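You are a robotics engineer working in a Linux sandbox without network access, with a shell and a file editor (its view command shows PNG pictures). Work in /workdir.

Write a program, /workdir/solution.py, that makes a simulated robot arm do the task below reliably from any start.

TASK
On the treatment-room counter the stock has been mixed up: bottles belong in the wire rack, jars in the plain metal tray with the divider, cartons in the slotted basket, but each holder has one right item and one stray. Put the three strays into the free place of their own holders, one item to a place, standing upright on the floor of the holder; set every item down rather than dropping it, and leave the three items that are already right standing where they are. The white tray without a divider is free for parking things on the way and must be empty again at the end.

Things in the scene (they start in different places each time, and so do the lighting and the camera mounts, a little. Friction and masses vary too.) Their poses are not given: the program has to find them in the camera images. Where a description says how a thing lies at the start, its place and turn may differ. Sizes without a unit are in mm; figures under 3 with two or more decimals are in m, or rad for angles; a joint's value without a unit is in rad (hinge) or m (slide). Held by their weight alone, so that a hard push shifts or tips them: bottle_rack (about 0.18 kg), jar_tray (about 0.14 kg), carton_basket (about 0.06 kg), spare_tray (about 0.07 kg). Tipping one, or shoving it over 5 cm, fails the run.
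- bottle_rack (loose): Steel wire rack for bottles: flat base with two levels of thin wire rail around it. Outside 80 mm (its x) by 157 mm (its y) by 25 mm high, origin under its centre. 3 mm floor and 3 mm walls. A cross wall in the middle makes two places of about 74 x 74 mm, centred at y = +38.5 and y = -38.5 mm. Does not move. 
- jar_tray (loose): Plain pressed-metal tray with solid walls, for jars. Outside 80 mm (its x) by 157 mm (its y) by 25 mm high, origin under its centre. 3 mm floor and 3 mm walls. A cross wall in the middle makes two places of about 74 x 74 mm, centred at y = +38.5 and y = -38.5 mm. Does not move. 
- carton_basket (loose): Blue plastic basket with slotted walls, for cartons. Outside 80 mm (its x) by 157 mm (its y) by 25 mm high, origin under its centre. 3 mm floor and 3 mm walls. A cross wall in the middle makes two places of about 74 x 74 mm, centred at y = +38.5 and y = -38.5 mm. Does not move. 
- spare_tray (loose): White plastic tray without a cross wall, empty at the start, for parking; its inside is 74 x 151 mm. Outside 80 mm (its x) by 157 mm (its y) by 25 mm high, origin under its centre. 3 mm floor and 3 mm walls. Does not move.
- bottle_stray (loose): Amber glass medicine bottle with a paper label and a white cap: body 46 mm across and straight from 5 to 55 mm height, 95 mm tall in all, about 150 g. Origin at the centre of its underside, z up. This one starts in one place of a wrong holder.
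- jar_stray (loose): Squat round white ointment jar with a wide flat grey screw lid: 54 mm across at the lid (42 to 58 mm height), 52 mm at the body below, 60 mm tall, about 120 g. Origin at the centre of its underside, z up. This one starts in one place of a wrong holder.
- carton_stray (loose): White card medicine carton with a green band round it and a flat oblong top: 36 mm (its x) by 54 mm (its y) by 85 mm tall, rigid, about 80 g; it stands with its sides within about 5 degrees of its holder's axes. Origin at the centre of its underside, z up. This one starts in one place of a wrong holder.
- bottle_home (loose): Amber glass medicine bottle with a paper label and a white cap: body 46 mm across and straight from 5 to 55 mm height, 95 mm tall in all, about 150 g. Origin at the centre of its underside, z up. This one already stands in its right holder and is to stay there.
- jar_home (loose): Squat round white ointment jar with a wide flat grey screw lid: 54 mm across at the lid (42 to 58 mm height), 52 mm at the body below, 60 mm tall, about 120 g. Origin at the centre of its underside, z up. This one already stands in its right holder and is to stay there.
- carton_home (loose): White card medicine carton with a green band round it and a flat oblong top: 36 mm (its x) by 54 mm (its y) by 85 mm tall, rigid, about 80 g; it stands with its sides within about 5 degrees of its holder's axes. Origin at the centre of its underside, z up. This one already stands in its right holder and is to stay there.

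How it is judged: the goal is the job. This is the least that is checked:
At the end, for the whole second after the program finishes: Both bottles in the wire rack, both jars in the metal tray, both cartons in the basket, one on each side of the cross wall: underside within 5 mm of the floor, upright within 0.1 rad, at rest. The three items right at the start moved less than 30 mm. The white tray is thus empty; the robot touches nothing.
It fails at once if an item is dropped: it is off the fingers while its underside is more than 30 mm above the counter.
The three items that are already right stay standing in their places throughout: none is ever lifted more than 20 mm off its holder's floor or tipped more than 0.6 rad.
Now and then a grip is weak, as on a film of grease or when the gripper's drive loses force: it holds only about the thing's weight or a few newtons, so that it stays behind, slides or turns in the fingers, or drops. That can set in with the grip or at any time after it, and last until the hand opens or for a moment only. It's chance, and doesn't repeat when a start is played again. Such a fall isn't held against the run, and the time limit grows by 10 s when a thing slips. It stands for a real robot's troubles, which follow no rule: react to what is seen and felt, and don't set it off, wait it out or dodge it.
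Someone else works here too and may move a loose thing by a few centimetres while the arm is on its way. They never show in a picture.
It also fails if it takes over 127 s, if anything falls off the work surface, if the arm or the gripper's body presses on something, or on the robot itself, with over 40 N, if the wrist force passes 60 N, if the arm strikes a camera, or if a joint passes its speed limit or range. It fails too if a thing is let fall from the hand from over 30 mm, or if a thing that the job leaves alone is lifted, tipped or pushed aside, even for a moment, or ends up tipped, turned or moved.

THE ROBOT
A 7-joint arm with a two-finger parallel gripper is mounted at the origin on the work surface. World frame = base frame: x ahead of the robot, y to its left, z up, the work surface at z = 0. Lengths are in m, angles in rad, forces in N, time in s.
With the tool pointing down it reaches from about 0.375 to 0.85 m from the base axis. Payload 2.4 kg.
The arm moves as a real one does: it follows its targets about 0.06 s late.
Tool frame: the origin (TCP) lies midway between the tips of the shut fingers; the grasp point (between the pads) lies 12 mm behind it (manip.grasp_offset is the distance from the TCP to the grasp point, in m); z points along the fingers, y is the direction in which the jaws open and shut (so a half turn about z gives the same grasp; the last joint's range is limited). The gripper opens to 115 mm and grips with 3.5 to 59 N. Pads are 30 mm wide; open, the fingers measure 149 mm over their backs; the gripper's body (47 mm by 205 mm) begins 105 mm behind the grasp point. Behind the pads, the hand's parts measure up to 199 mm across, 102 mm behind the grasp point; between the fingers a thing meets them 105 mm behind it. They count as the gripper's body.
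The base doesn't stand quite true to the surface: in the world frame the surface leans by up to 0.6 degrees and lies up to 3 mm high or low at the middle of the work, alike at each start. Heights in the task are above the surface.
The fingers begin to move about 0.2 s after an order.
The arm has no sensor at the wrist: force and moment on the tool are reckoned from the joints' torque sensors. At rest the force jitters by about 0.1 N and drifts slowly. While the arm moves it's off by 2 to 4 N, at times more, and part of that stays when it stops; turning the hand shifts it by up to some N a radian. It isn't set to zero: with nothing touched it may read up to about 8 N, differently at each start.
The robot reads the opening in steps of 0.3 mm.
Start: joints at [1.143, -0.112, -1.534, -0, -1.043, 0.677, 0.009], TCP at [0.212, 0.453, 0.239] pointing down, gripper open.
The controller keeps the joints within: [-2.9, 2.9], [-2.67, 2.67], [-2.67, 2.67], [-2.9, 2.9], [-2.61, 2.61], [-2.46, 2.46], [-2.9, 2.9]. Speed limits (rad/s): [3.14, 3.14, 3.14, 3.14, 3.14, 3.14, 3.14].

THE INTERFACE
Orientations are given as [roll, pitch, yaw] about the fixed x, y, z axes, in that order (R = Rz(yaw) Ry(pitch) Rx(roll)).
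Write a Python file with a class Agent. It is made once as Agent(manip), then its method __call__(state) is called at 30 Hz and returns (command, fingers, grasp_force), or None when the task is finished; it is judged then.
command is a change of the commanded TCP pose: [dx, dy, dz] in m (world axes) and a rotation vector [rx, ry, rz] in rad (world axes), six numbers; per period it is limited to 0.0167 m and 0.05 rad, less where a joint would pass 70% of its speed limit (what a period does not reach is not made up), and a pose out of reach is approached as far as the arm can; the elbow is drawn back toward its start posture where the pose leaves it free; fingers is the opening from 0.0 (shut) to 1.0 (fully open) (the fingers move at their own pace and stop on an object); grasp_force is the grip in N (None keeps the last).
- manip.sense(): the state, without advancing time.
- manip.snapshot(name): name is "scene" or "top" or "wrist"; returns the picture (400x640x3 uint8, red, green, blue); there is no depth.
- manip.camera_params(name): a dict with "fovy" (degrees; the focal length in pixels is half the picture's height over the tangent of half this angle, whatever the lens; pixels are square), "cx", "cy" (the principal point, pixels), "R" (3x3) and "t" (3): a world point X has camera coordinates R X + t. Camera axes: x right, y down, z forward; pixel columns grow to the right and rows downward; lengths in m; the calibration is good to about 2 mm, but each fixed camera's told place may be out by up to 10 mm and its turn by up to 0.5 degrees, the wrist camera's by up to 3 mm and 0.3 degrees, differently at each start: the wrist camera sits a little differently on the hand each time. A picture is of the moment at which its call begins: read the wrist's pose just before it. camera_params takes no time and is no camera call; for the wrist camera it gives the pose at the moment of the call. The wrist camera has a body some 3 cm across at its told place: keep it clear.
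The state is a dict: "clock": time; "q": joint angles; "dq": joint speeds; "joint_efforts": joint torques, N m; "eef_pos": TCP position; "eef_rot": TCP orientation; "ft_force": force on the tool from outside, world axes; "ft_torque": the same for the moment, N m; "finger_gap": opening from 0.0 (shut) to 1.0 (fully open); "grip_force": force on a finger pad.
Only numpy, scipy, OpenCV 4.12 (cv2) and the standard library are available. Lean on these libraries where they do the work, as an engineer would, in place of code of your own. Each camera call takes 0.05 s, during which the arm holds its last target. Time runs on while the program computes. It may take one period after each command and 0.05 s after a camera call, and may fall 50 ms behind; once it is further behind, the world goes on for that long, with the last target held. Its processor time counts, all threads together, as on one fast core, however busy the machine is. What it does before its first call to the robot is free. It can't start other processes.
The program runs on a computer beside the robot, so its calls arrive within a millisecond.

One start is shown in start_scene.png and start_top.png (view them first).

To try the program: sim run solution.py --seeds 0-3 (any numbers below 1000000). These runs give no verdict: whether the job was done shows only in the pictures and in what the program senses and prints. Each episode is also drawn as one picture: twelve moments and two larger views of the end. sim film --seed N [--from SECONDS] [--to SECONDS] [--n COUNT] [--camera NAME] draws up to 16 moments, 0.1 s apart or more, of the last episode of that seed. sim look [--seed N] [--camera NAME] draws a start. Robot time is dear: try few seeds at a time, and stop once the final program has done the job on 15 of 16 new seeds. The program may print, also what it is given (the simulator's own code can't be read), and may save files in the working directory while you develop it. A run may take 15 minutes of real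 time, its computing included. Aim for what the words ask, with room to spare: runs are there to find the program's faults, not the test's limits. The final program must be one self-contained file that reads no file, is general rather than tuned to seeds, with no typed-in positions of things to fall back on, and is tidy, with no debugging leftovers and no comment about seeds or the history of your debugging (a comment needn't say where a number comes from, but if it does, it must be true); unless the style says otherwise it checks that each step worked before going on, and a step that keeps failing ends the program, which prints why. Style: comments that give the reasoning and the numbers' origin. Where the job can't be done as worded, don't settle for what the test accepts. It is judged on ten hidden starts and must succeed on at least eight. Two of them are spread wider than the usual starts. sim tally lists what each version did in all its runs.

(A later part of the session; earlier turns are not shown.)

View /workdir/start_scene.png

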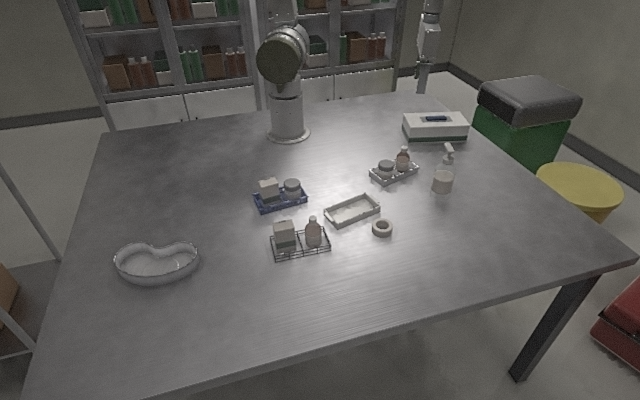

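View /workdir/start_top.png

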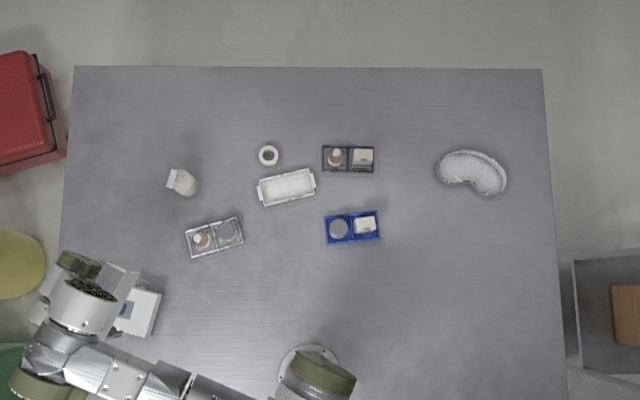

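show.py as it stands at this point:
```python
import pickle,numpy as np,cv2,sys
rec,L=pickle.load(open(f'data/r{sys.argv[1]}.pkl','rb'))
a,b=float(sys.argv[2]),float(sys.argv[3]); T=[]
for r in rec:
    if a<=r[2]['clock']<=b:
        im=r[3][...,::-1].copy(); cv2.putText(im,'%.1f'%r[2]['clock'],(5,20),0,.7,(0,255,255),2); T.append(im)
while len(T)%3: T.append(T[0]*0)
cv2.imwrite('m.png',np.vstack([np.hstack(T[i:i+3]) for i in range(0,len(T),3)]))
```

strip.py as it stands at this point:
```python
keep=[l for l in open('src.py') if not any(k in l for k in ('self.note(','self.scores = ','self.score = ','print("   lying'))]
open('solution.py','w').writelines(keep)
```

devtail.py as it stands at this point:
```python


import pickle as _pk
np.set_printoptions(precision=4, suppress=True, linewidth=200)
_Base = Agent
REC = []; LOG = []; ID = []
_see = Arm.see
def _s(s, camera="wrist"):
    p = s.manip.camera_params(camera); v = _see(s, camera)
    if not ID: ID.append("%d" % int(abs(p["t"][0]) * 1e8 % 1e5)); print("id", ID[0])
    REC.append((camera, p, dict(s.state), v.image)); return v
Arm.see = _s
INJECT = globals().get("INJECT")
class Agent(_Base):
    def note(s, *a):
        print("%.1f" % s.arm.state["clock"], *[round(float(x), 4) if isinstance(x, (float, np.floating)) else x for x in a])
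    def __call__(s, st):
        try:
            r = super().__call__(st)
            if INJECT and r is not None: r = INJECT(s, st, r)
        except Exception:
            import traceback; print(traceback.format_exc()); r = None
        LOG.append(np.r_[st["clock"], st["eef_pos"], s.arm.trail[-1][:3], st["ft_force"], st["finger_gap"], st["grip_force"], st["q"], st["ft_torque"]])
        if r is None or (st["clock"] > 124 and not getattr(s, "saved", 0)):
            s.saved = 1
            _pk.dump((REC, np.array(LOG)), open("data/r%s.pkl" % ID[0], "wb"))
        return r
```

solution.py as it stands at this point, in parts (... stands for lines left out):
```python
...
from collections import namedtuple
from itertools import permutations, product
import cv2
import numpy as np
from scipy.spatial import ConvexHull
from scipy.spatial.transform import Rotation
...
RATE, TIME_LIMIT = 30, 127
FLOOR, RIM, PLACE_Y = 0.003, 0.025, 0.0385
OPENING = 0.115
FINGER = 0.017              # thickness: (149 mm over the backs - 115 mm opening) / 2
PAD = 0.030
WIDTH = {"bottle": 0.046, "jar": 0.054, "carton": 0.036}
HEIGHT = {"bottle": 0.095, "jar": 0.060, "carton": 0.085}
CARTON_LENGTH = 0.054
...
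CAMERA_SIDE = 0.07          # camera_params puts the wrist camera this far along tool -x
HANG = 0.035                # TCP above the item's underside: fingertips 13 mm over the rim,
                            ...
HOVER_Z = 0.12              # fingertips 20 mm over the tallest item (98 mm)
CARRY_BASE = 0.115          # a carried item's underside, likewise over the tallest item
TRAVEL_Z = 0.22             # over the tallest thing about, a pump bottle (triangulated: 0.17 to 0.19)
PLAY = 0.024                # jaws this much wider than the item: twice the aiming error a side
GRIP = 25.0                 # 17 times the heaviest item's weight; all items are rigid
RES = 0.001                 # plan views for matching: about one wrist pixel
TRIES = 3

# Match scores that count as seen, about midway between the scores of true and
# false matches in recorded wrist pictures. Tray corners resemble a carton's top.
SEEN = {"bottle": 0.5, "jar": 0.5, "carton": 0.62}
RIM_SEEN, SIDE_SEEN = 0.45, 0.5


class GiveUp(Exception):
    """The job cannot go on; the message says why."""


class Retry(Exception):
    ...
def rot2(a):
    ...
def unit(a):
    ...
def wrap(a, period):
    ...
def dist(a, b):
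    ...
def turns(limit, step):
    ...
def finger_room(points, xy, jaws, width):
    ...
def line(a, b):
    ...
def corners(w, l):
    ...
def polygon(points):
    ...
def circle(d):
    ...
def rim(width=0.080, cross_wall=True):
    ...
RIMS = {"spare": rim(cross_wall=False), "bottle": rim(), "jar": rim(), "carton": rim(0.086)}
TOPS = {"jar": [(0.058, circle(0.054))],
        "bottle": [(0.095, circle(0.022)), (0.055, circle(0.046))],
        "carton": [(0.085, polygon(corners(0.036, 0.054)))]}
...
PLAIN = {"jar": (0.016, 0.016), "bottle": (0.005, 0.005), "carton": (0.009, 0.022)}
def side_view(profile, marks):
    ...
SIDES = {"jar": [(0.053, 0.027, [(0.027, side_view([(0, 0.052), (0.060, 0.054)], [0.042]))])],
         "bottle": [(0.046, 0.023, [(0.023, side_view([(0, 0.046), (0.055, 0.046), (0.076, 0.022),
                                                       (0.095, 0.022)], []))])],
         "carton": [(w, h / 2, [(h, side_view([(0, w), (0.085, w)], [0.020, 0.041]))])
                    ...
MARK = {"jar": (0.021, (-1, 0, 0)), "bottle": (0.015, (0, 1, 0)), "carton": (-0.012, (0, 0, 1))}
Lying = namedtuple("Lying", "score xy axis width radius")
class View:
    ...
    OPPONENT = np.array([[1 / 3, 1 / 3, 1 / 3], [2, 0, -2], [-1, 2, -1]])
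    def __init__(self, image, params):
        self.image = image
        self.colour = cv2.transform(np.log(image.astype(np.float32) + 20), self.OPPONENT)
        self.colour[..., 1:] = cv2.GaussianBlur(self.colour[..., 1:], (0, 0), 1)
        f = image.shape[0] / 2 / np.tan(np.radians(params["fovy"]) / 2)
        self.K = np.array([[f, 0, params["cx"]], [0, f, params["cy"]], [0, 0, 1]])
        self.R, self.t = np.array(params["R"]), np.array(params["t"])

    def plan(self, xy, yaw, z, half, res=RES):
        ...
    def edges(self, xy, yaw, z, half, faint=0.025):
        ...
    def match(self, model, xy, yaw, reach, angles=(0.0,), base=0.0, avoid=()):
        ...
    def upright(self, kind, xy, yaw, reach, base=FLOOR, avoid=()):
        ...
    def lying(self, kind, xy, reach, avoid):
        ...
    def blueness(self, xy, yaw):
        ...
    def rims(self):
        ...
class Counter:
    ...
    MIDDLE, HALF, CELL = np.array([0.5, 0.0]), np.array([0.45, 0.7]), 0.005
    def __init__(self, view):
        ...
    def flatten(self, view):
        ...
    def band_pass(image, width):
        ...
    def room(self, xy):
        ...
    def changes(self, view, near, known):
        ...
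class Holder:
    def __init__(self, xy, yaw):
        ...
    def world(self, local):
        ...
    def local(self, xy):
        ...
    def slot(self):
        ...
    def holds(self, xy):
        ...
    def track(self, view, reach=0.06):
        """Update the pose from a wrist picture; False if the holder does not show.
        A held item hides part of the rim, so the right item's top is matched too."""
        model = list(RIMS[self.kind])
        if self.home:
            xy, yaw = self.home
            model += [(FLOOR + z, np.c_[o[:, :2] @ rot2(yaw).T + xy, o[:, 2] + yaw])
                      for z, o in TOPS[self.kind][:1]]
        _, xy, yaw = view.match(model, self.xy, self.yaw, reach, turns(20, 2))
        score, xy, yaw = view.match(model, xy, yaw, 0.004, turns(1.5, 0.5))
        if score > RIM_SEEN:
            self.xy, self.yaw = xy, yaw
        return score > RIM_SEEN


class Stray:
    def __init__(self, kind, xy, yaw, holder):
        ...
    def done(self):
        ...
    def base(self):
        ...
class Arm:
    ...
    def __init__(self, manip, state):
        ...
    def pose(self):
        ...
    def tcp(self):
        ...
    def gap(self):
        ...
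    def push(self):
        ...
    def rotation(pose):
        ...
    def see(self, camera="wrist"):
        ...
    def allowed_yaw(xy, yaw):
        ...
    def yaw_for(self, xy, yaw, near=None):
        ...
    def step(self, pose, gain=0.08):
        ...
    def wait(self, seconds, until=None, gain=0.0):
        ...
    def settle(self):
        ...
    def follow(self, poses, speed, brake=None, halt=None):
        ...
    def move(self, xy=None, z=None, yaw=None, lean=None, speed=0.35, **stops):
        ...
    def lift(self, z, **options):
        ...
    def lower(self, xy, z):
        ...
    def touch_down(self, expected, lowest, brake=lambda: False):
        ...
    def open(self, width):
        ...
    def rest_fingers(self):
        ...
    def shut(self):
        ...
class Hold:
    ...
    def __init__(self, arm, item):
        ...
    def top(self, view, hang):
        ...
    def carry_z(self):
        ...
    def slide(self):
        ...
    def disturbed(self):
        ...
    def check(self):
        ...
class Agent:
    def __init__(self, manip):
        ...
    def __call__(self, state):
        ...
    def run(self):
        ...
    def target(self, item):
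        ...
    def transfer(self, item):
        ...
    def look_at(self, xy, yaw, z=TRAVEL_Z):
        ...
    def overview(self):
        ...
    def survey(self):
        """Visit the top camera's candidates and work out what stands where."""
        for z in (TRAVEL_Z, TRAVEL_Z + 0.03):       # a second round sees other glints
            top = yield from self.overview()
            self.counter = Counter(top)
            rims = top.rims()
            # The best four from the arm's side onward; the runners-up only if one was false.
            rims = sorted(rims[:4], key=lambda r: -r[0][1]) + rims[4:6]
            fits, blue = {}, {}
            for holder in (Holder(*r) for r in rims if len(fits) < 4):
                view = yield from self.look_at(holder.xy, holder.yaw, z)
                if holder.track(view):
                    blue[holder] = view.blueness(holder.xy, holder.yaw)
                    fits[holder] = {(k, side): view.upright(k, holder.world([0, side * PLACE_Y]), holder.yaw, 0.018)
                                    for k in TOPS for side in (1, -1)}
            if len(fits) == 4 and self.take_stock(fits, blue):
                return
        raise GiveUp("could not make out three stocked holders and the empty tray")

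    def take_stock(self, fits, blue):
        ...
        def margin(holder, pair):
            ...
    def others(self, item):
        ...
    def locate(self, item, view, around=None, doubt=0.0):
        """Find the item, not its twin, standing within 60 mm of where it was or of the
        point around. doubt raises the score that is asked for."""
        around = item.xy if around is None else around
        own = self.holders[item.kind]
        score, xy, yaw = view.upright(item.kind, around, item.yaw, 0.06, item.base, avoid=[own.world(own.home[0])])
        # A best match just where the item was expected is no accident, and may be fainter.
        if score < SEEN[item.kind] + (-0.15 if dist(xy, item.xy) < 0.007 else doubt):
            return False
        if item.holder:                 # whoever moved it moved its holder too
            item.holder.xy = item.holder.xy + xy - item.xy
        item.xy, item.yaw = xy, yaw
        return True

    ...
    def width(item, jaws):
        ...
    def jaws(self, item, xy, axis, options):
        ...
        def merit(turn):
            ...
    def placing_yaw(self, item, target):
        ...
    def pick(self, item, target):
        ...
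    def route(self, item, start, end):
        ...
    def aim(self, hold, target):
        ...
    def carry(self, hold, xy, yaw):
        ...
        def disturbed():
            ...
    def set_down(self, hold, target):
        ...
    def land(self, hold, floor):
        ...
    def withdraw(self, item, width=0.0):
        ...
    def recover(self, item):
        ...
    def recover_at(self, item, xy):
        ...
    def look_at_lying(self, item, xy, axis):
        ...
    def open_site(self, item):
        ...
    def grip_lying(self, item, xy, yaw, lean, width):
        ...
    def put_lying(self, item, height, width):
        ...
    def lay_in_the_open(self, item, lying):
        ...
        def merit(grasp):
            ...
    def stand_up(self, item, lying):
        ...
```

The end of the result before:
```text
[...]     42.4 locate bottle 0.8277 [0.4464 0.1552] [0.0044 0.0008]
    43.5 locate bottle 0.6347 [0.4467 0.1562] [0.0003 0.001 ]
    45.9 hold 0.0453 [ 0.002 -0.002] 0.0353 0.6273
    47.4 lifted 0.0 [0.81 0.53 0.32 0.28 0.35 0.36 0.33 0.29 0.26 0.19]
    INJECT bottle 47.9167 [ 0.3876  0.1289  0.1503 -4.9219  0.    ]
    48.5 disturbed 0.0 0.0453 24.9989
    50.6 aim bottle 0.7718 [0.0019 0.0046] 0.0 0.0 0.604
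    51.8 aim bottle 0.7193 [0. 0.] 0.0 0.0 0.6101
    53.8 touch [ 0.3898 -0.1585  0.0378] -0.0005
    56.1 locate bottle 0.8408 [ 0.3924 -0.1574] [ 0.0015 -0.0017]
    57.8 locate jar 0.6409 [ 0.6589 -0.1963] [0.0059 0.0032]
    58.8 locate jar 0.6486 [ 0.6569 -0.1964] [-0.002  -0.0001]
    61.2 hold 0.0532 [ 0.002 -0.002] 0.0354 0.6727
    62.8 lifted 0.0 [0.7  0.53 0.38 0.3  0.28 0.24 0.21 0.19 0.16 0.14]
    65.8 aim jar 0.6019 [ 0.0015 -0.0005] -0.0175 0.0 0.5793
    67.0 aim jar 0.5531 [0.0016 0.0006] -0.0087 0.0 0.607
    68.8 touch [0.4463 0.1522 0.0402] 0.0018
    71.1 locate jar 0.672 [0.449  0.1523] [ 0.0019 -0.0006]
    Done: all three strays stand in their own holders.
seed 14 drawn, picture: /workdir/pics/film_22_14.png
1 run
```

```bash
cd /workdir; python3 show.py 54421 65 72; python3 - <<'E'
import pickle,numpy as np,glob
np.set_printoptions(precision=3,suppress=True,linewidth=200)
rec,L=pickle.load(open('data/r54421.pkl','rb'))
M=L[(L[:,0]>68.2)&(L[:,0]<70.4)][::3]; print(np.c_[M[:,:4],(M[:,1:4]-M[:,4:7])*1000,M[:,7:12]])
for f in ('54421','52853','20089'):
    rec,L=pickle.load(open(f'data/r{f}.pkl','rb')); e=np.linalg.norm(L[:,1:3]-L[:,4:6],axis=1)
    print([round(e[(L[:,3]>a)&(L[:,3]<b)].max()*1000,1) for a,b in((0,.045),(.045,.065),(.065,.1))])
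E
```

View /workdir/m.png

```text
[[ 68.225   0.593  -0.154   0.042  -0.425  -0.656   1.166   2.321   2.951  -2.955   0.46   25.002]
 [ 68.325   0.593  -0.155   0.041  -0.37   -0.909   1.364   2.004   2.682  -2.732   0.46   25.001]
 [ 68.425   0.593  -0.155   0.039  -0.024  -1.099   1.64    1.818   2.475  -3.031   0.46   25.001]
 [ 68.525   0.593  -0.155   0.038  -0.062  -1.212   2.144   1.033   1.906  -1.546   0.46   25.   ]
 [ 68.625   0.594  -0.155   0.038   0.118  -1.279   2.07    0.011   2.549   8.519   0.46   24.997]
 [ 68.725   0.594  -0.155   0.038   0.114  -1.279   2.066  -0.154   2.632   8.665   0.46   24.997]
 [ 68.825   0.595  -0.155   0.036   1.16   -1.41    0.809   2.699   2.205  -2.298   0.496   0.   ]
 [ 68.925   0.594  -0.155   0.035   0.064  -1.237  -0.418   1.709   1.721  -2.934   0.593   0.   ]
 [ 69.025   0.594  -0.155   0.035   0.173  -1.217  -0.21    1.506   1.781  -2.387   0.665   0.   ]
 [ 69.125   0.593  -0.155   0.035  -0.075  -1.184  -2.405   1.211   1.667  -2.643   0.678   0.   ]
 [ 69.225   0.594  -0.155   0.035   0.159  -1.24   -4.223   1.456   1.5    -2.173   0.678   0.   ]
 [ 69.325   0.592  -0.154   0.035  -1.72   -0.738  -6.414   1.886   1.64   -2.755   0.678   0.   ]
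 [ 69.425   0.59   -0.154   0.038  -3.435  -0.298  -5.695   1.289   2.234  -3.067   0.678   0.   ]
 [ 69.525   0.594  -0.155   0.044  -0.022  -1.191  -1.666   1.708   2.982  -2.141   0.678   0.   ]
 [ 69.625   0.595  -0.155   0.048   1.006  -1.111   0.168   1.154   2.594  -2.106   0.678   0.   ]
 [ 69.725   0.594  -0.154   0.049   0.316  -0.75    0.997   1.072   2.554  -2.193   0.678   0.   ]
 [ 69.825   0.594  -0.154   0.05    0.001  -0.616  -3.621   1.456   2.449  -2.832   0.678   0.   ]
 [ 69.925   0.591  -0.154   0.053  -2.056   0.012 -13.619   0.547   2.186  -3.519   0.678   0.   ]
 [ 70.025   0.592  -0.153   0.067  -1.776   0.744 -22.394   0.245   3.082  -4.174   0.678   0.   ]
 [ 70.125   0.594  -0.153   0.093   0.598   0.687 -25.497  -0.632   2.86   -2.392   0.678   0.   ]
 [ 70.225   0.596  -0.153   0.124   2.552   0.393 -24.757   1.002   2.807  -2.177   0.678   0.   ]
 [ 70.325   0.596  -0.153   0.154   2.354   0.379 -23.574   1.233   1.91   -1.602   0.678   0.   ]]
[np.float64(4.5), np.float64(2.7), np.float64(4.1)]
[np.float64(3.9), np.float64(2.8), np.float64(3.2)]
[np.float64(3.5), np.float64(3.2), np.float64(3.9)]
```

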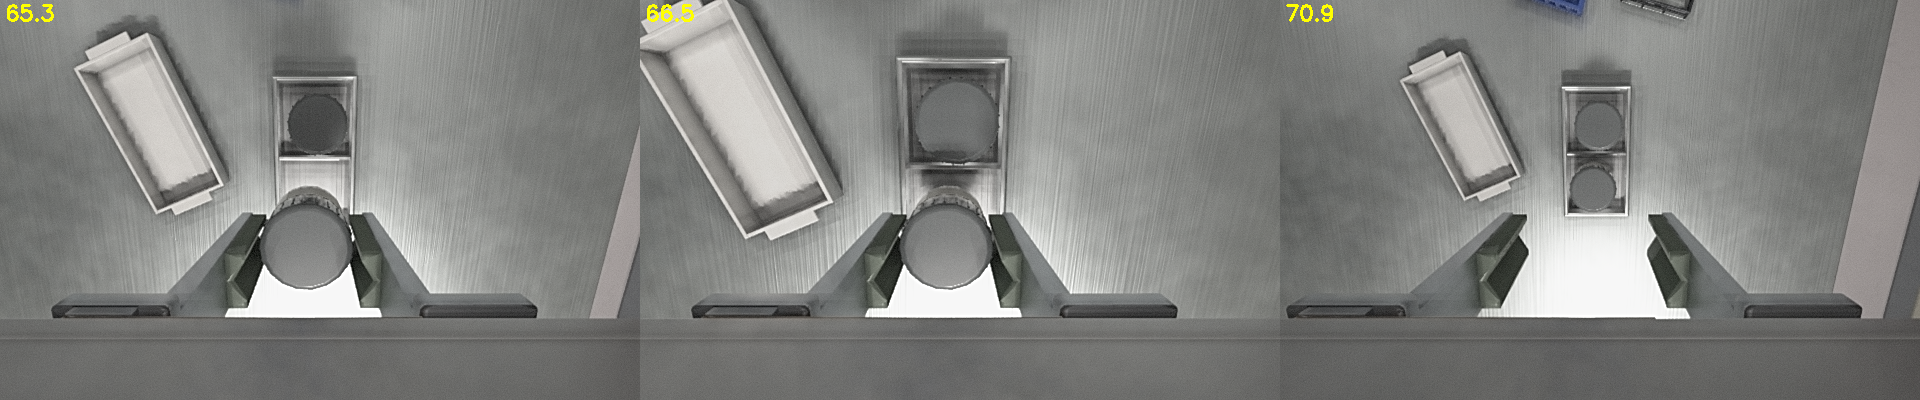

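```bash
cd /workdir; python3 - <<'E'
s=open('src.py').read()
def rep(a,b):
    global s
    assert s.count(a)==1,(s.count(a),a); s=s.replace(a,b)
rep('''        if score > RIM_SEEN:
            self.xy, self.yaw = xy, yaw
        return score > RIM_SEEN
''','''        seen = score > RIM_SEEN - (FAINTER if self.kind_known and dist(xy, self.xy) < UNMOVED else 0)
        if seen:
            self.xy, self.yaw = xy, yaw
        return seen
'''.replace('self.kind_known and ',''))
rep('''        # A best match just where the item was expected is no accident, and may be fainter.
        if score < SEEN[item.kind] + (-0.15 if dist(xy, item.xy) < 0.007 else doubt):''','''        if score < SEEN[item.kind] + (-FAINTER if dist(xy, item.xy) < UNMOVED else doubt):''')
rep('''RIM_SEEN, SIDE_SEEN = 0.45, 0.5
''','''RIM_SEEN, SIDE_SEEN = 0.45, 0.55
# A best match just where the thing was expected is no accident, and may be fainter.
UNMOVED, FAINTER = 0.007, 0.12
''')
rep('''                if holder.track(view):
                    blue''','''                if holder.track(view):
                    blue''')
rep('''        self.image = image
''','')
open('src.py','w').write(s)
d=open('devtail.py').read()
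d=d.replace('''    p = s.manip.camera_params(camera); v = _see(s, camera)''','''    p = s.manip.camera_params(camera); im = s.manip.snapshot(camera); v = View(im, p)''').replace('v.image','im')
open('devtail.py','w').write(d)
E
python3 strip.py; cat solution.py; awk 'length>115' solution.py
```

```text
"""Sort the three strays into their own holders.

The strays form a ring (each stands in the place another one needs), so one is
parked in the white tray, the other two move up, and the parked one follows.

The top camera (3 mm a pixel, up to 20 mm off) only says roughly where the
holders are. Everything the hand does is aimed with the wrist camera, by matching
the known outlines of rims and item tops, and is aimed again just before the hand
goes down, since things may have been moved. Items are set down by touch.

Lengths are in m, angles in rad, forces in N.
"""
from collections import namedtuple
from itertools import permutations, product

import cv2
import numpy as np
from scipy.spatial import ConvexHull
from scipy.spatial.transform import Rotation

# ---- Given in the task ----
RATE, TIME_LIMIT = 30, 127
FLOOR, RIM, PLACE_Y = 0.003, 0.025, 0.0385
OPENING = 0.115
FINGER = 0.017              # thickness: (149 mm over the backs - 115 mm opening) / 2
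PAD = 0.030
WIDTH = {"bottle": 0.046, "jar": 0.054, "carton": 0.036}
HEIGHT = {"bottle": 0.095, "jar": 0.060, "carton": 0.085}
CARTON_LENGTH = 0.054

# ---- Chosen ----
CAMERA_SIDE = 0.07          # camera_params puts the wrist camera this far along tool -x
HANG = 0.035                # TCP above the item's underside: fingertips 13 mm over the rim,
                            # which covers the counter's lean and offset (6 mm together)
HOVER_Z = 0.12              # fingertips 20 mm over the tallest item (98 mm)
CARRY_BASE = 0.115          # a carried item's underside, likewise over the tallest item
TRAVEL_Z = 0.22             # over the tallest thing about, a pump bottle (triangulated: 0.17 to 0.19)
PLAY = 0.024                # jaws this much wider than the item: twice the aiming error a side
GRIP = 25.0                 # 17 times the heaviest item's weight; all items are rigid
RES = 0.001                 # plan views for matching: about one wrist pixel
TRIES = 3

# Match scores that count as seen, about midway between the scores of true and
# false matches in recorded wrist pictures. Tray corners resemble a carton's top.
SEEN = {"bottle": 0.5, "jar": 0.5, "carton": 0.62}
RIM_SEEN, SIDE_SEEN = 0.45, 0.55
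# A best match just where the thing was expected is no accident, and may be fainter.
UNMOVED, FAINTER = 0.007, 0.12


class GiveUp(Exception):
    """The job cannot go on; the message says why."""


class Retry(Exception):
    """A step failed and left the hand empty: look again and start the move anew."""


def rot2(a):
    return np.array([[np.cos(a), -np.sin(a)], [np.sin(a), np.cos(a)]])


def unit(a):
    return np.array([np.cos(a), np.sin(a)])


def wrap(a, period):
    return (a + period / 2) % period - period / 2


def dist(a, b):
    return np.linalg.norm(a - b, axis=-1)


def turns(limit, step):
    return np.radians(np.arange(-limit, limit + step / 2, step))


def finger_room(points, xy, jaws, width):
    """Least distance from the points to fingers that are open for a thing of the
    given width at xy and shut along the direction jaws."""
    local = np.abs(np.abs((points - xy) @ rot2(jaws)) - [(width + PLAY + FINGER) / 2, 0])
    return np.linalg.norm(np.maximum(local - [FINGER / 2, PAD / 2], 0), axis=1).min()


# ---------------------------------------------------------------- outlines
# An outline is an array of rows (x, y, direction of the edge's normal), one per
# mm. A model is a list of (height, outline).

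def line(a, b):
    a, b = np.array(a, float), np.array(b, float)
    n = max(int(dist(a, b) / RES), 1)
    points = a + (b - a) * ((np.arange(n) + 0.5) / n)[:, None]
    return np.c_[points, np.full(n, np.arctan2(*(b - a)[::-1]) + np.pi / 2)]


def corners(w, l):
    return np.array([[1, 1], [-1, 1], [-1, -1], [1, -1]]) * [w / 2, l / 2]


def polygon(points):
    return np.vstack([line(a, b) for a, b in zip(points, np.roll(points, -1, 0))])


def circle(d):
    a = np.linspace(0, 2 * np.pi, int(np.pi * d / RES), endpoint=False)
    return np.c_[d / 2 * unit(a).T, a]


def rim(width=0.080, cross_wall=True):
    parts = [polygon(corners(width, 0.157)), polygon(corners(0.074, 0.151))]
    if cross_wall:
        parts += [line((-0.037, y), (0.037, y)) for y in (-0.0015, 0.0015)]
    return [(RIM, np.vstack(parts))]


# Holders are named after the items they are for. Measured in the pictures: the
# basket's lip is 86 mm wide and the bottle's cap 22 mm across.
RIMS = {"spare": rim(cross_wall=False), "bottle": rim(), "jar": rim(), "carton": rim(0.086)}
TOPS = {"jar": [(0.058, circle(0.054))],
        "bottle": [(0.095, circle(0.022)), (0.055, circle(0.046))],
        "carton": [(0.085, polygon(corners(0.036, 0.054)))]}
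# Half sizes of the patch in the middle of each top that has no edges.
PLAIN = {"jar": (0.016, 0.016), "bottle": (0.005, 0.005), "carton": (0.009, 0.022)}


def side_view(profile, marks):
    """Outline of an item on its side, centred, its top toward +x. profile holds (height,
    width) pairs of the standing item, marks the heights of lines that run round it."""
    x, w = np.array(profile).T
    middle = x[-1] / 2
    half = np.c_[x - middle, w / 2]
    return np.vstack([polygon(np.vstack([half, half[::-1] * [1, -1]]))]
                     + [line((m - middle, -w[0] / 2), (m - middle, w[0] / 2)) for m in marks])


# The ways an item can lie: (width across, height of its axis, model). Shoulder and
# band were measured in the pictures.
SIDES = {"jar": [(0.053, 0.027, [(0.027, side_view([(0, 0.052), (0.060, 0.054)], [0.042]))])],
         "bottle": [(0.046, 0.023, [(0.023, side_view([(0, 0.046), (0.055, 0.046), (0.076, 0.022),
                                                       (0.095, 0.022)], []))])],
         "carton": [(w, h / 2, [(h, side_view([(0, w), (0.085, w)], [0.020, 0.041]))])
                    for w, h in ((0.054, 0.036), (0.036, 0.054))]}
# What tells the ends apart: (x on the side view, colour weights). The jar's lid is
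# darker, the bottle's shoulder redder, the carton's band greener than the spot at -x.
MARK = {"jar": (0.021, (-1, 0, 0)), "bottle": (0.015, (0, 1, 0)), "carton": (-0.012, (0, 0, 1))}
Lying = namedtuple("Lying", "score xy axis width radius")


class View:
    """A picture with its camera. Matches are returned as (score, xy, yaw)."""

    # Brightness, red-blue and green-magenta, from log colours so that contrast is
    # the same in light and shade. Colour counts double: shadows leave it alone.
    OPPONENT = np.array([[1 / 3, 1 / 3, 1 / 3], [2, 0, -2], [-1, 2, -1]])

    def __init__(self, image, params):
        self.colour = cv2.transform(np.log(image.astype(np.float32) + 20), self.OPPONENT)
        self.colour[..., 1:] = cv2.GaussianBlur(self.colour[..., 1:], (0, 0), 1)
        f = image.shape[0] / 2 / np.tan(np.radians(params["fovy"]) / 2)
        self.K = np.array([[f, 0, params["cx"]], [0, f, params["cy"]], [0, 0, 1]])
        self.R, self.t = np.array(params["R"]), np.array(params["t"])

    def plan(self, xy, yaw, z, half, res=RES):
        """The level plane at height z around xy, to scale. Things at that height
        have their true shape in it, so finding them is a 2-D correlation."""
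        n = np.round(np.array(half) / res).astype(int)
        to_world = np.zeros((3, 3))
        to_world[:2, :2] = rot2(yaw) * res
        to_world[:, 2] = np.r_[xy - rot2(yaw) @ (n * res), z]
        H = self.R @ to_world
        H[:, 2] += self.t
        return cv2.warpPerspective(self.colour, self.K @ H, tuple(2 * n + 1),
                                   flags=cv2.INTER_LINEAR | cv2.WARP_INVERSE_MAP,
                                   borderMode=cv2.BORDER_REPLICATE)

    def edges(self, xy, yaw, z, half, faint=0.025):
        """Edge directions as (cos, sin) of the doubled angle, so it does not matter
        which side is brighter. Length 1 for any clear edge, near 0 for a gradient
        well under faint (a pixel's noise is about 0.01)."""
        P = self.plan(xy, yaw, z, half)
        gx, gy = cv2.Sobel(P, -1, 1, 0, scale=1 / 8), cv2.Sobel(P, -1, 0, 1, scale=1 / 8)
        xx, yy, mixed = (cv2.transform(a, np.ones((1, 3))) for a in (gx * gx, gy * gy, gx * gy))
        norm = xx + yy + faint ** 2
        return cv2.merge([(xx - yy) / norm, 2 * mixed / norm])

    def match(self, model, xy, yaw, reach, angles=(0.0,), base=0.0, avoid=()):
        """Best pose of a model standing at height base, within reach of xy and not
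        at a point in avoid. The score is about the share of its outline that shows."""
        extent = np.max([np.abs(o[:, :2] @ rot2(a).T).max(0) for _, o in model for a in angles], 0)
        m, r = np.ceil(extent / RES).astype(int) + 1, int(round(reach / RES))
        fields = [self.edges(xy, yaw, base + z, (m + r) * RES) for z, _ in model]
        spots = xy + np.mgrid[-r:r + 1, -r:r + 1].T * RES @ rot2(yaw).T
        allowed = np.ones(spots.shape[:2], np.uint8)
        for point in avoid:
            allowed[dist(spots, point) < 0.03] = 0
        best = (-1.0, xy, yaw)
        for a in angles:
            scores = 0
            for field, (_, outline) in zip(fields, model):
                template = np.zeros((2 * m[1] + 1, 2 * m[0] + 1, 2), np.float32)
                i, j = (np.round(outline[:, :2] @ rot2(a).T / RES).astype(int) + m).T
                np.add.at(template, (j, i), unit(2 * (outline[:, 2] + a)).T / len(outline))
                scores = scores + cv2.matchTemplate(field, template, cv2.TM_CCORR) / len(model)
            _, score, _, (i, j) = cv2.minMaxLoc(scores, allowed)
            if score > best[0]:
                best = (score, spots[j, i], yaw + a)
        return best

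    def upright(self, kind, xy, yaw, reach, base=FLOOR, avoid=()):
        """Match a standing item. Edges where its top should be plain count against it."""
        angles = (0.0,)
        if kind == "carton":
            _, xy, yaw = self.match(TOPS[kind], xy, yaw, reach, turns(90, 5), base, avoid)
            reach, angles = 0.003, turns(4, 1)
        score, xy, yaw = self.match(TOPS[kind], xy, yaw, reach, angles, base, avoid)
        inside = self.edges(xy, yaw, base + TOPS[kind][0][0], PLAIN[kind], faint=0.07)
        return score - np.linalg.norm(inside, axis=2).mean(), xy, yaw

    def lying(self, kind, xy, reach, avoid):
        """Match an item on its side, on the counter or up on a rim; None if there is none."""
        found = []
        for (width, radius, model), base in product(SIDES[kind], (0.0, RIM - FLOOR)):
            _, at, axis = self.match(model, xy, 0, reach, turns(180, 5), base, avoid)
            score, at, axis = self.match(model, at, axis, 0.003, turns(4, 1), base)
            x, weights = MARK[kind]
            here, opposite = (self.plan(at + s * x * unit(axis), axis, base + 2 * radius, (0.004, 0.01)).mean((0, 1))
                              for s in (1, -1))
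            contrast = (here - opposite) @ weights
            if score > SIDE_SEEN and abs(contrast) > 0.12:
                found.append(Lying(score, at, axis + np.pi * (contrast < 0), width, radius))
        return max(found, key=lambda f: f.score, default=None)

    def blueness(self, xy, yaw):
        return np.mean(self.plan(xy, yaw, RIM, (0.04, 0.078), 0.002)[..., 1] < -0.6)

    def rims(self):
        """Poses of holder-sized rectangles within the arm's reach, best first."""
        res, middle, found = 0.003, np.array([0.55, 0.0]), []
        weights = np.array([[1, 0.15, 0.15]])
        for yaw in np.radians(np.arange(-90, 90, 4)):
            P = self.plan(middle, yaw, RIM, (0.51, 0.51), res)
            gx, gy = (cv2.blur(cv2.transform(np.abs(cv2.Sobel(P, -1, *d, scale=1 / 8)), weights), k)
                      for d, k in (((1, 0), (3, 1)), ((0, 1), (1, 3))))
            e = (gx - gy) / (gx + gy + 0.03)
            # At 3 mm a pixel the walls are 49 and 23 pixels long between the corners and
            # 13 and 26 from the centre. The roots favour four fair walls over two sharp ones.
            sides = np.sqrt(np.maximum(cv2.blur(e, (1, 49)), 0))
            ends = np.sqrt(np.maximum(cv2.blur(-e, (23, 1)), 0))
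            score = sum(np.roll(sides, 13 * s, 1) + np.roll(ends, 26 * s, 0) for s in (1, -1)) / 4
            peaks = (score == cv2.dilate(score, np.ones((9, 9)))) & (score > 0.4)
            for row, column in zip(*np.nonzero(peaks)):
                xy = middle + rot2(yaw) @ ((np.array([column, row]) - len(P) // 2) * res)
                if 0.33 < np.hypot(*xy) < 0.88 and xy[0] > 0.2:
                    found.append((score[row, column], xy, yaw))
        kept, boxes = [], []
        for _, xy, yaw in sorted(found, key=lambda f: -f[0]):
            box = (tuple(xy * 1000), (70, 147), np.degrees(yaw))
            if all(cv2.rotatedRectangleIntersection(box, b)[0] == cv2.INTERSECT_NONE for b in boxes):
                kept.append((xy, yaw))
                boxes.append(box)
        return kept


class Counter:
    """The counter as the top camera saw it at the start."""

    MIDDLE, HALF, CELL = np.array([0.5, 0.0]), np.array([0.45, 0.7]), 0.005

    def __init__(self, view):
        # Things have sharp edges; shadows and glare are soft and drop out of a band-pass.
        self.picture = self.flatten(view)
        bare = np.abs(self.band_pass(self.picture[..., 0], 2.5)) < 0.05
        self.clearance = cv2.distanceTransform(bare.astype(np.uint8), cv2.DIST_L2, 5) * self.CELL

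    def flatten(self, view):
        return view.plan(self.MIDDLE, 0, RIM, self.HALF, self.CELL)

    @staticmethod
    def band_pass(image, width):
        return cv2.GaussianBlur(image, (0, 0), 0.7) - cv2.GaussianBlur(image, (0, 0), width)

    def room(self, xy):
        """The distance from each point to the nearest thing."""
        cell = np.round((xy - self.MIDDLE + self.HALF) / self.CELL).astype(int)
        cell = np.clip(cell, 0, np.array(self.clearance.shape[::-1]) - 1)
        return self.clearance[cell[..., 1], cell[..., 0]]

    def changes(self, view, near, known):
        """Item-sized spots in the arm's reach that look different now. The clearest and
        nearest come first; those at the known points, which changed anyway, come later."""
        change = np.abs(self.band_pass(self.flatten(view) - self.picture, 12)) @ [1, 0.3, 0.3]
        change = cv2.GaussianBlur(np.minimum(change, 0.25), (0, 0), 3)
        rows, columns = np.nonzero((change == cv2.dilate(change, np.ones((11, 11)))) & (change > 0.05))
        spots = self.MIDDLE - self.HALF + np.c_[columns, rows] * self.CELL
        rank = change[rows, columns] - 0.4 * dist(spots, near) - 0.15 * (dist(spots[:, None], known).min(1) < 0.035)
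        return [spots[i] for i in np.argsort(-rank) if 0.27 < np.hypot(*spots[i]) < 0.86 and spots[i, 0] > 0.1]


# ---------------------------------------------------------------- the stock

class Holder:
    def __init__(self, xy, yaw):
        self.xy, self.yaw = xy, yaw
        self.kind = "spare"     # until its items show otherwise
        self.side = 0           # the sign of y of the place that changes hands
< truncated lines 307-713 >
... turn, self.width(item, axis + turn))
            # A neighbour is up to 27 mm in radius; 13 mm beyond that is room enough.
            return min(room, 0.04) - 0.004 * abs(turn)
        return axis + max(options, key=merit)

    def placing_yaw(self, item, target):
        """Jaws across the holder, and the camera over its other place, from where it
        sees most of the rim past the held item."""
        jaws = self.jaws(item, target.slot, target.yaw, (0,) if item.kind == "carton" else turns(30, 15))
        if target.side:
            return self.arm.allowed_yaw(target.slot, jaws + target.side * np.pi / 2)
        return self.arm.yaw_for(target.slot, jaws + np.pi / 2)

    def pick(self, item, target):
        arm, square = self.arm, item.kind == "carton"
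        near = self.placing_yaw(item, target) if target.side else None      # turn while the hand is empty
        for z in (TRAVEL_Z,) + (HOVER_Z,) * TRIES:
            axis = item.yaw if square else (item.holder or target).yaw
            jaws = self.jaws(item, item.xy, axis, (0, np.pi / 2) if square else turns(90, 15))
            yaw = near = arm.yaw_for(item.xy, jaws + np.pi / 2, near)
            width = self.width(item, jaws)
            arm.opening = width + PLAY
            yield from arm.move(item.xy, z, yaw)
            yield from arm.wait(0.15, gain=0.08)
            aimed = item.xy
            if not self.locate(item, arm.see()):
                raise Retry(f"the {item.kind} is not where it was")
            if z == HOVER_Z and dist(aimed, item.xy) < 0.006:
                break
        else:
            raise Retry(f"the {item.kind} keeps moving")
        if not (yield from arm.lower(item.xy, item.base + HANG)):
            raise Retry(f"the fingers met something on the way down to the {item.kind}")
        yield from arm.settle()
        score, xy, _ = arm.see().match(TOPS[item.kind], item.xy, item.yaw, 0.05, base=item.base)
        if score > SEEN[item.kind] + 0.1 and dist(xy, item.xy) > 0.012:
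            raise Retry(f"the {item.kind} was moved while the hand came down")
        yield from arm.shut()
        if abs(arm.gap - width) > 0.005 or arm.state["grip_force"] < GRIP / 3:
            raise Retry(f"no sound grip on the {item.kind}")
        hold, floor = Hold(arm, item), item.base
        item.holder = item.set_in = None
        while arm.pose[2] < hold.carry_z - 0.01:
            yield from arm.lift(hold.carry_z, speed=0.2, brake=hold.disturbed)
            yield from hold.check()
            # Half of the jar's or the bottle's length between the pads is gone after 12 mm.
            if hold.slide > 0.012 and (yield from self.land(hold, floor)):
                raise Retry(f"the {item.kind} slid in the fingers and was put back")
        return hold

    def route(self, item, start, end):
        """A smooth curve, as far as may be over bare counter, where an item that slips
        lands flat, and least of all over other items. It stays among the holders, as
        the height of the things further out is not known."""
        outline = np.vstack([h.world(corners(0.14, 0.11)) for h in self.holders.values()] + [start, end])
        hull = ConvexHull(outline).equations
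        bends = np.mgrid[-3:4, -2:3].reshape(2, -1).T * 0.06
        a = (2 * start + end) / 3 + np.repeat(bends, len(bends), 0)
        b = (start + 2 * end) / 3 + np.tile(bends, (len(bends), 1))
        u = np.linspace(0, 1, 30)[:, None]
        curves = ((1 - u) ** 3 * start + 3 * u * (1 - u) ** 2 * a[:, None]
                  + 3 * u ** 2 * (1 - u) * b[:, None] + u ** 3 * end)
        points = curves[:, 1:]
        barred = ((points @ hull[:, :2].T + hull[:, 2]).max(-1) > 1e-6) | (np.linalg.norm(points, axis=-1) < 0.36)
        over_item = dist(points[:, :, None], self.others(item)).min(-1) < 0.06
        risk = 1 + 3 * (self.counter.room(points) < 0.025) + 6 * over_item + 100 * barred
        return points[np.argmin((risk * dist(points, curves[:, :-1])).sum(1))]

    def aim(self, hold, target):
        """The hand's (xy, yaw) that puts the held item in the middle of the slot."""
        yaw = self.placing_yaw(hold.item, target)
        return target.slot - rot2(yaw) @ hold.offset, yaw

    def carry(self, hold, xy, yaw):
        """Stops to look at the item whenever the grip changes."""
        arm, item = self.arm, hold.item

        def disturbed():
            item.xy = arm.tcp[:2]       # where to look first if it falls
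            return hold.disturbed()
        while True:
            path, pose = self.route(item, arm.pose[:2], xy), arm.pose
            poses = np.linspace(pose, np.r_[xy, pose[2], yaw, 0], len(path) + 1)[1:]
            poses[:, :2] = path
            if (yield from arm.follow(poses, 0.25, brake=disturbed)):
                return
            yield from hold.check()
            if pose[2] < hold.carry_z - 0.008:
                yield from arm.move(z=hold.carry_z)

    def set_down(self, hold, target):
        arm, item = self.arm, hold.item
        low, setbacks = False, 0
        while setbacks <= TRIES:
            yield from arm.settle()
            item.xy = arm.tcp[:2]
            seen = target.track((yield from hold.check()))
            xy, yaw = self.aim(hold, target)
            on_target = seen and dist(xy, arm.pose[:2]) < 0.008
            if on_target and not low:
                # The underside 12 mm over the rim, for a last look.
                yield from arm.move(xy, RIM + 0.012 + hold.hang, yaw, speed=0.18, brake=hold.disturbed)
                low = True
                continue
            if on_target:
                yield from arm.move(xy, yaw=yaw)
                if (yield from self.land(hold, FLOOR)):
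                    item.xy, item.yaw = target.slot, yaw + hold.twist
                    return
            # The holder has moved or the item met something: go up and aim afresh.
            setbacks += 1
            if low:
                yield from arm.lift(hold.carry_z, speed=0.2)
                low = False
            if not seen:                # step aside, so that the item hides less of it
                xy = xy + 0.05 * unit(yaw)
            yield from arm.move(xy, yaw=yaw, speed=0.2)
        # Perhaps it hangs askew: stand it on the bare counter and take it anew.
        hold.clear = TRAVEL_Z
        site, _ = self.open_site(item)
        yield from arm.move(z=hold.carry_z)
        yield from self.carry(hold, site, arm.yaw_for(site, arm.pose[3]))
        yield from arm.move(z=hold.hang + 0.02, speed=0.15, brake=hold.disturbed)
        if (yield from self.land(hold, 0.0)):
            raise Retry(f"the {item.kind} would not go into its place")
        raise GiveUp(f"the {item.kind} cannot be set down; it is still in the hand")

    def land(self, hold, floor):
        """Lower the item onto the floor below and let go; False, still holding it, if it
        stops higher. A rim is 22 mm higher, the counter's lean at most 5 mm."""
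        arm = self.arm
        for _ in range(TRIES):
            # In a weak grip the fingers slide down the item and the floor may not be felt.
            lowest = floor + max(hold.gripped_at - 0.005, hold.hang - 0.012)
            yield from arm.touch_down(floor + hold.hang, lowest, hold.disturbed)
            if arm.tcp[2] - hold.hang > floor + 0.009:
                felt = hold.disturbed()
                yield from hold.check()
                if arm.tcp[2] - hold.hang > floor + 0.009:
                    if felt:
                        continue
                    return False
            yield from arm.open(max(hold.gap, WIDTH[hold.item.kind]) + PLAY)
            return True
        return False

    def withdraw(self, item, width=0.0):
        yield from self.arm.open(max(self.arm.opening, self.arm.gap, max(width, WIDTH[item.kind]) + PLAY))
        yield from self.arm.lift(TRAVEL_Z)
        yield from self.arm.wait(0.1, gain=0.08)

    # ---- after a fall ----

    def recover(self, item):
        """Find the item again and leave it standing: first where it was last known to
        be, then wherever the top camera, with the arm out of its way, sees a change."""
        if (yield from self.recover_at(item, item.xy)):
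            return
        top = yield from self.overview()
        known = np.array([s.start for s in self.strays] + [s.xy for s in self.strays if s is not item])
        spots = self.counter.changes(top, item.xy, known)
        for spot in spots[:4]:
            if (yield from self.recover_at(item, spot)):
                return
        raise GiveUp(f"the {item.kind} cannot be found within the arm's reach")

    def recover_at(self, item, xy):
        self.arm.opening = OPENING      # fingers out of the picture's middle
        view = yield from self.look_at(xy, np.arctan2(xy[1], xy[0]))
        item.holder = None
        if self.locate(item, view, xy, doubt=0.1):
            for holder in self.holders.values():        # a fall may have shifted the one it is in
                if dist(holder.xy, item.xy) < 0.09:
                    view = yield from self.look_at(holder.xy, holder.yaw)
                    holder.track(view)
            item.holder = next((h for h in self.holders.values() if h.holds(item.xy)), None)
            return True
        lying = view.lying(item.kind, xy, 0.06, self.others(item))
        if lying:
            lying = yield from self.lay_in_the_open(item, lying)
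            yield from self.stand_up(item, lying)
        return lying is not None

    def look_at_lying(self, item, xy, axis):
        """Look from straight above until it is found where it was: it may still roll."""
        for _ in range(TRIES + 1):
            view = yield from self.look_at(xy, axis + np.pi / 2)
            lying = view.lying(item.kind, xy, 0.035, self.others(item))
            if not lying:
                break
            if dist(lying.xy, xy) < 0.012:
                return lying
            item.xy = xy = lying.xy
        raise Retry(f"lost sight of the fallen {item.kind}")

    def open_site(self, item):
        """A spot to stand an item up, and the way its top should point there. The hand
        leans across the arm's plane, where the wrist has room both ways, and reaches
        0.17 m over the top end and 0.3 m over the other. Half its body is 0.1 m wide."""
        r, bearing, way = (a.ravel() for a in np.meshgrid(np.arange(0.46, 0.7, 0.03), turns(70, 3), (1, -1)))
        sites, axes = r[:, None] * unit(bearing).T, bearing + way * np.pi / 2
        strips = sites[:, None] + np.linspace(-0.3, 0.17, 12)[:, None] * unit(axes).T[:, None]
        holders = np.array([h.xy for h in self.holders.values()])       # they may have been moved
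        room = np.minimum(self.counter.room(strips), dist(strips[:, :, None], holders).min(-1) - 0.06)
        best = np.argmax(np.minimum(room.min(1), 0.13) - 0.05 * dist(sites, item.xy))
        return sites[best], axes[best]

    def grip_lying(self, item, xy, yaw, lean, width):
        """Feel the way down, to a rim or to fingertips 16 mm over the counter, and shut."""
        arm = self.arm
        arm.opening = min(width + PLAY, OPENING)
        yield from arm.move(xy, HOVER_Z, yaw, lean)
        if not (yield from arm.lower(xy, 0.04)):
            raise Retry(f"the fingers met something over the fallen {item.kind}")
        yield from arm.touch_down(0.016, 0.016)
        yield from arm.shut()
        if abs(arm.gap - width) > 0.008:
            raise Retry(f"no sound grip on the fallen {item.kind}")

    def put_lying(self, item, height, width):
        """Set down by touch what should meet the counter with the TCP at height."""
        arm = self.arm
        yield from arm.move(z=height + 0.02, speed=0.2)
        item.xy = arm.tcp[:2]
        if arm.gap < width - 0.008:
            raise Retry(f"the fallen {item.kind} slipped out of the fingers")
        yield from arm.touch_down(height, 0.009)
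        yield from self.withdraw(item, width)

    def lay_in_the_open(self, item, lying):
        """There is no room to lean the hand among the holders, so first take it out."""
        arm = self.arm
        lying = yield from self.look_at_lying(item, lying.xy, lying.axis)
        walls = np.vstack([h.world(RIMS[h.kind][0][1][:, :2]) for h in self.holders.values()])

        def merit(grasp):
            jaws, width = grasp
            # A finger must miss the other items, and only gets low enough beside a wall.
            return (2 * min(finger_room(self.others(item), lying.xy, jaws, width), 0.035)
                    + min(finger_room(walls, lying.xy, jaws, width), 0.002))
        grasps = [(lying.axis + np.pi / 2, lying.width), (lying.axis, HEIGHT[item.kind])]   # across, by the ends
        jaws, width = sorted(grasps, key=merit, reverse=True)[item.failures > 2]
        yaw = arm.yaw_for(lying.xy, jaws + np.pi / 2)
        yield from self.grip_lying(item, lying.xy, yaw, 0.0, width)
        height = arm.tcp[2]
        site, axis = self.open_site(item)
        # If the last joint cannot make that turn, the other way round will do.
        turned = yaw + axis - lying.axis
        yaw = arm.yaw_for(site, turned, near=arm.allowed_yaw(site, turned))
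        yield from arm.lift(TRAVEL_Z)
        yield from arm.move(site, yaw=yaw)
        yield from self.put_lying(item, height, width)
        return (yield from self.look_at_lying(item, site, axis))

    def stand_up(self, item, lying):
        """Grip it leaning 35 degrees over its top end and turn a quarter, which leaves the
        hand 55 degrees over the other way with its body 60 mm clear of the counter."""
        arm = self.arm
        reach_in = 0.028                # from its underside: both ridges of the pads on the straight body
        xy = lying.xy + (reach_in - HEIGHT[item.kind] / 2) * unit(lying.axis)
        yaw = arm.yaw_for(xy, lying.axis)
        way = np.sign(np.cos(yaw - lying.axis))
        yield from self.grip_lying(item, xy, yaw, -way * np.radians(35), lying.width)
        height = arm.tcp[2]
        yield from arm.lift(0.06)
        yield from arm.move(lean=way * np.radians(55))
        yield from self.put_lying(item, reach_in, lying.width)
        # The TCP, which was under its axis, is now that far beside it.
        item.xy = xy - (lying.radius - height) * unit(lying.axis)
        yield from arm.move(lean=0.0)
        yield from arm.wait(0.15, gain=0.08)
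        if not self.locate(item, arm.see()):
            raise Retry(f"the {item.kind} did not stay standing")
            here, opposite = (self.plan(at + s * x * unit(axis), axis, base + 2 * radius, (0.004, 0.01)).mean((0, 1))
        rank = change[rows, columns] - 0.4 * dist(spots, near) - 0.15 * (dist(spots[:, None], known).min(1) < 0.035)
        scores = np.array([np.sum(self.reference * self.top(view, h)) for h in hangs]) / np.sum(self.reference ** 2)
                    fits[holder] = {(k, side): view.upright(k, holder.world([0, side * PLACE_Y]), holder.yaw, 0.018)
```

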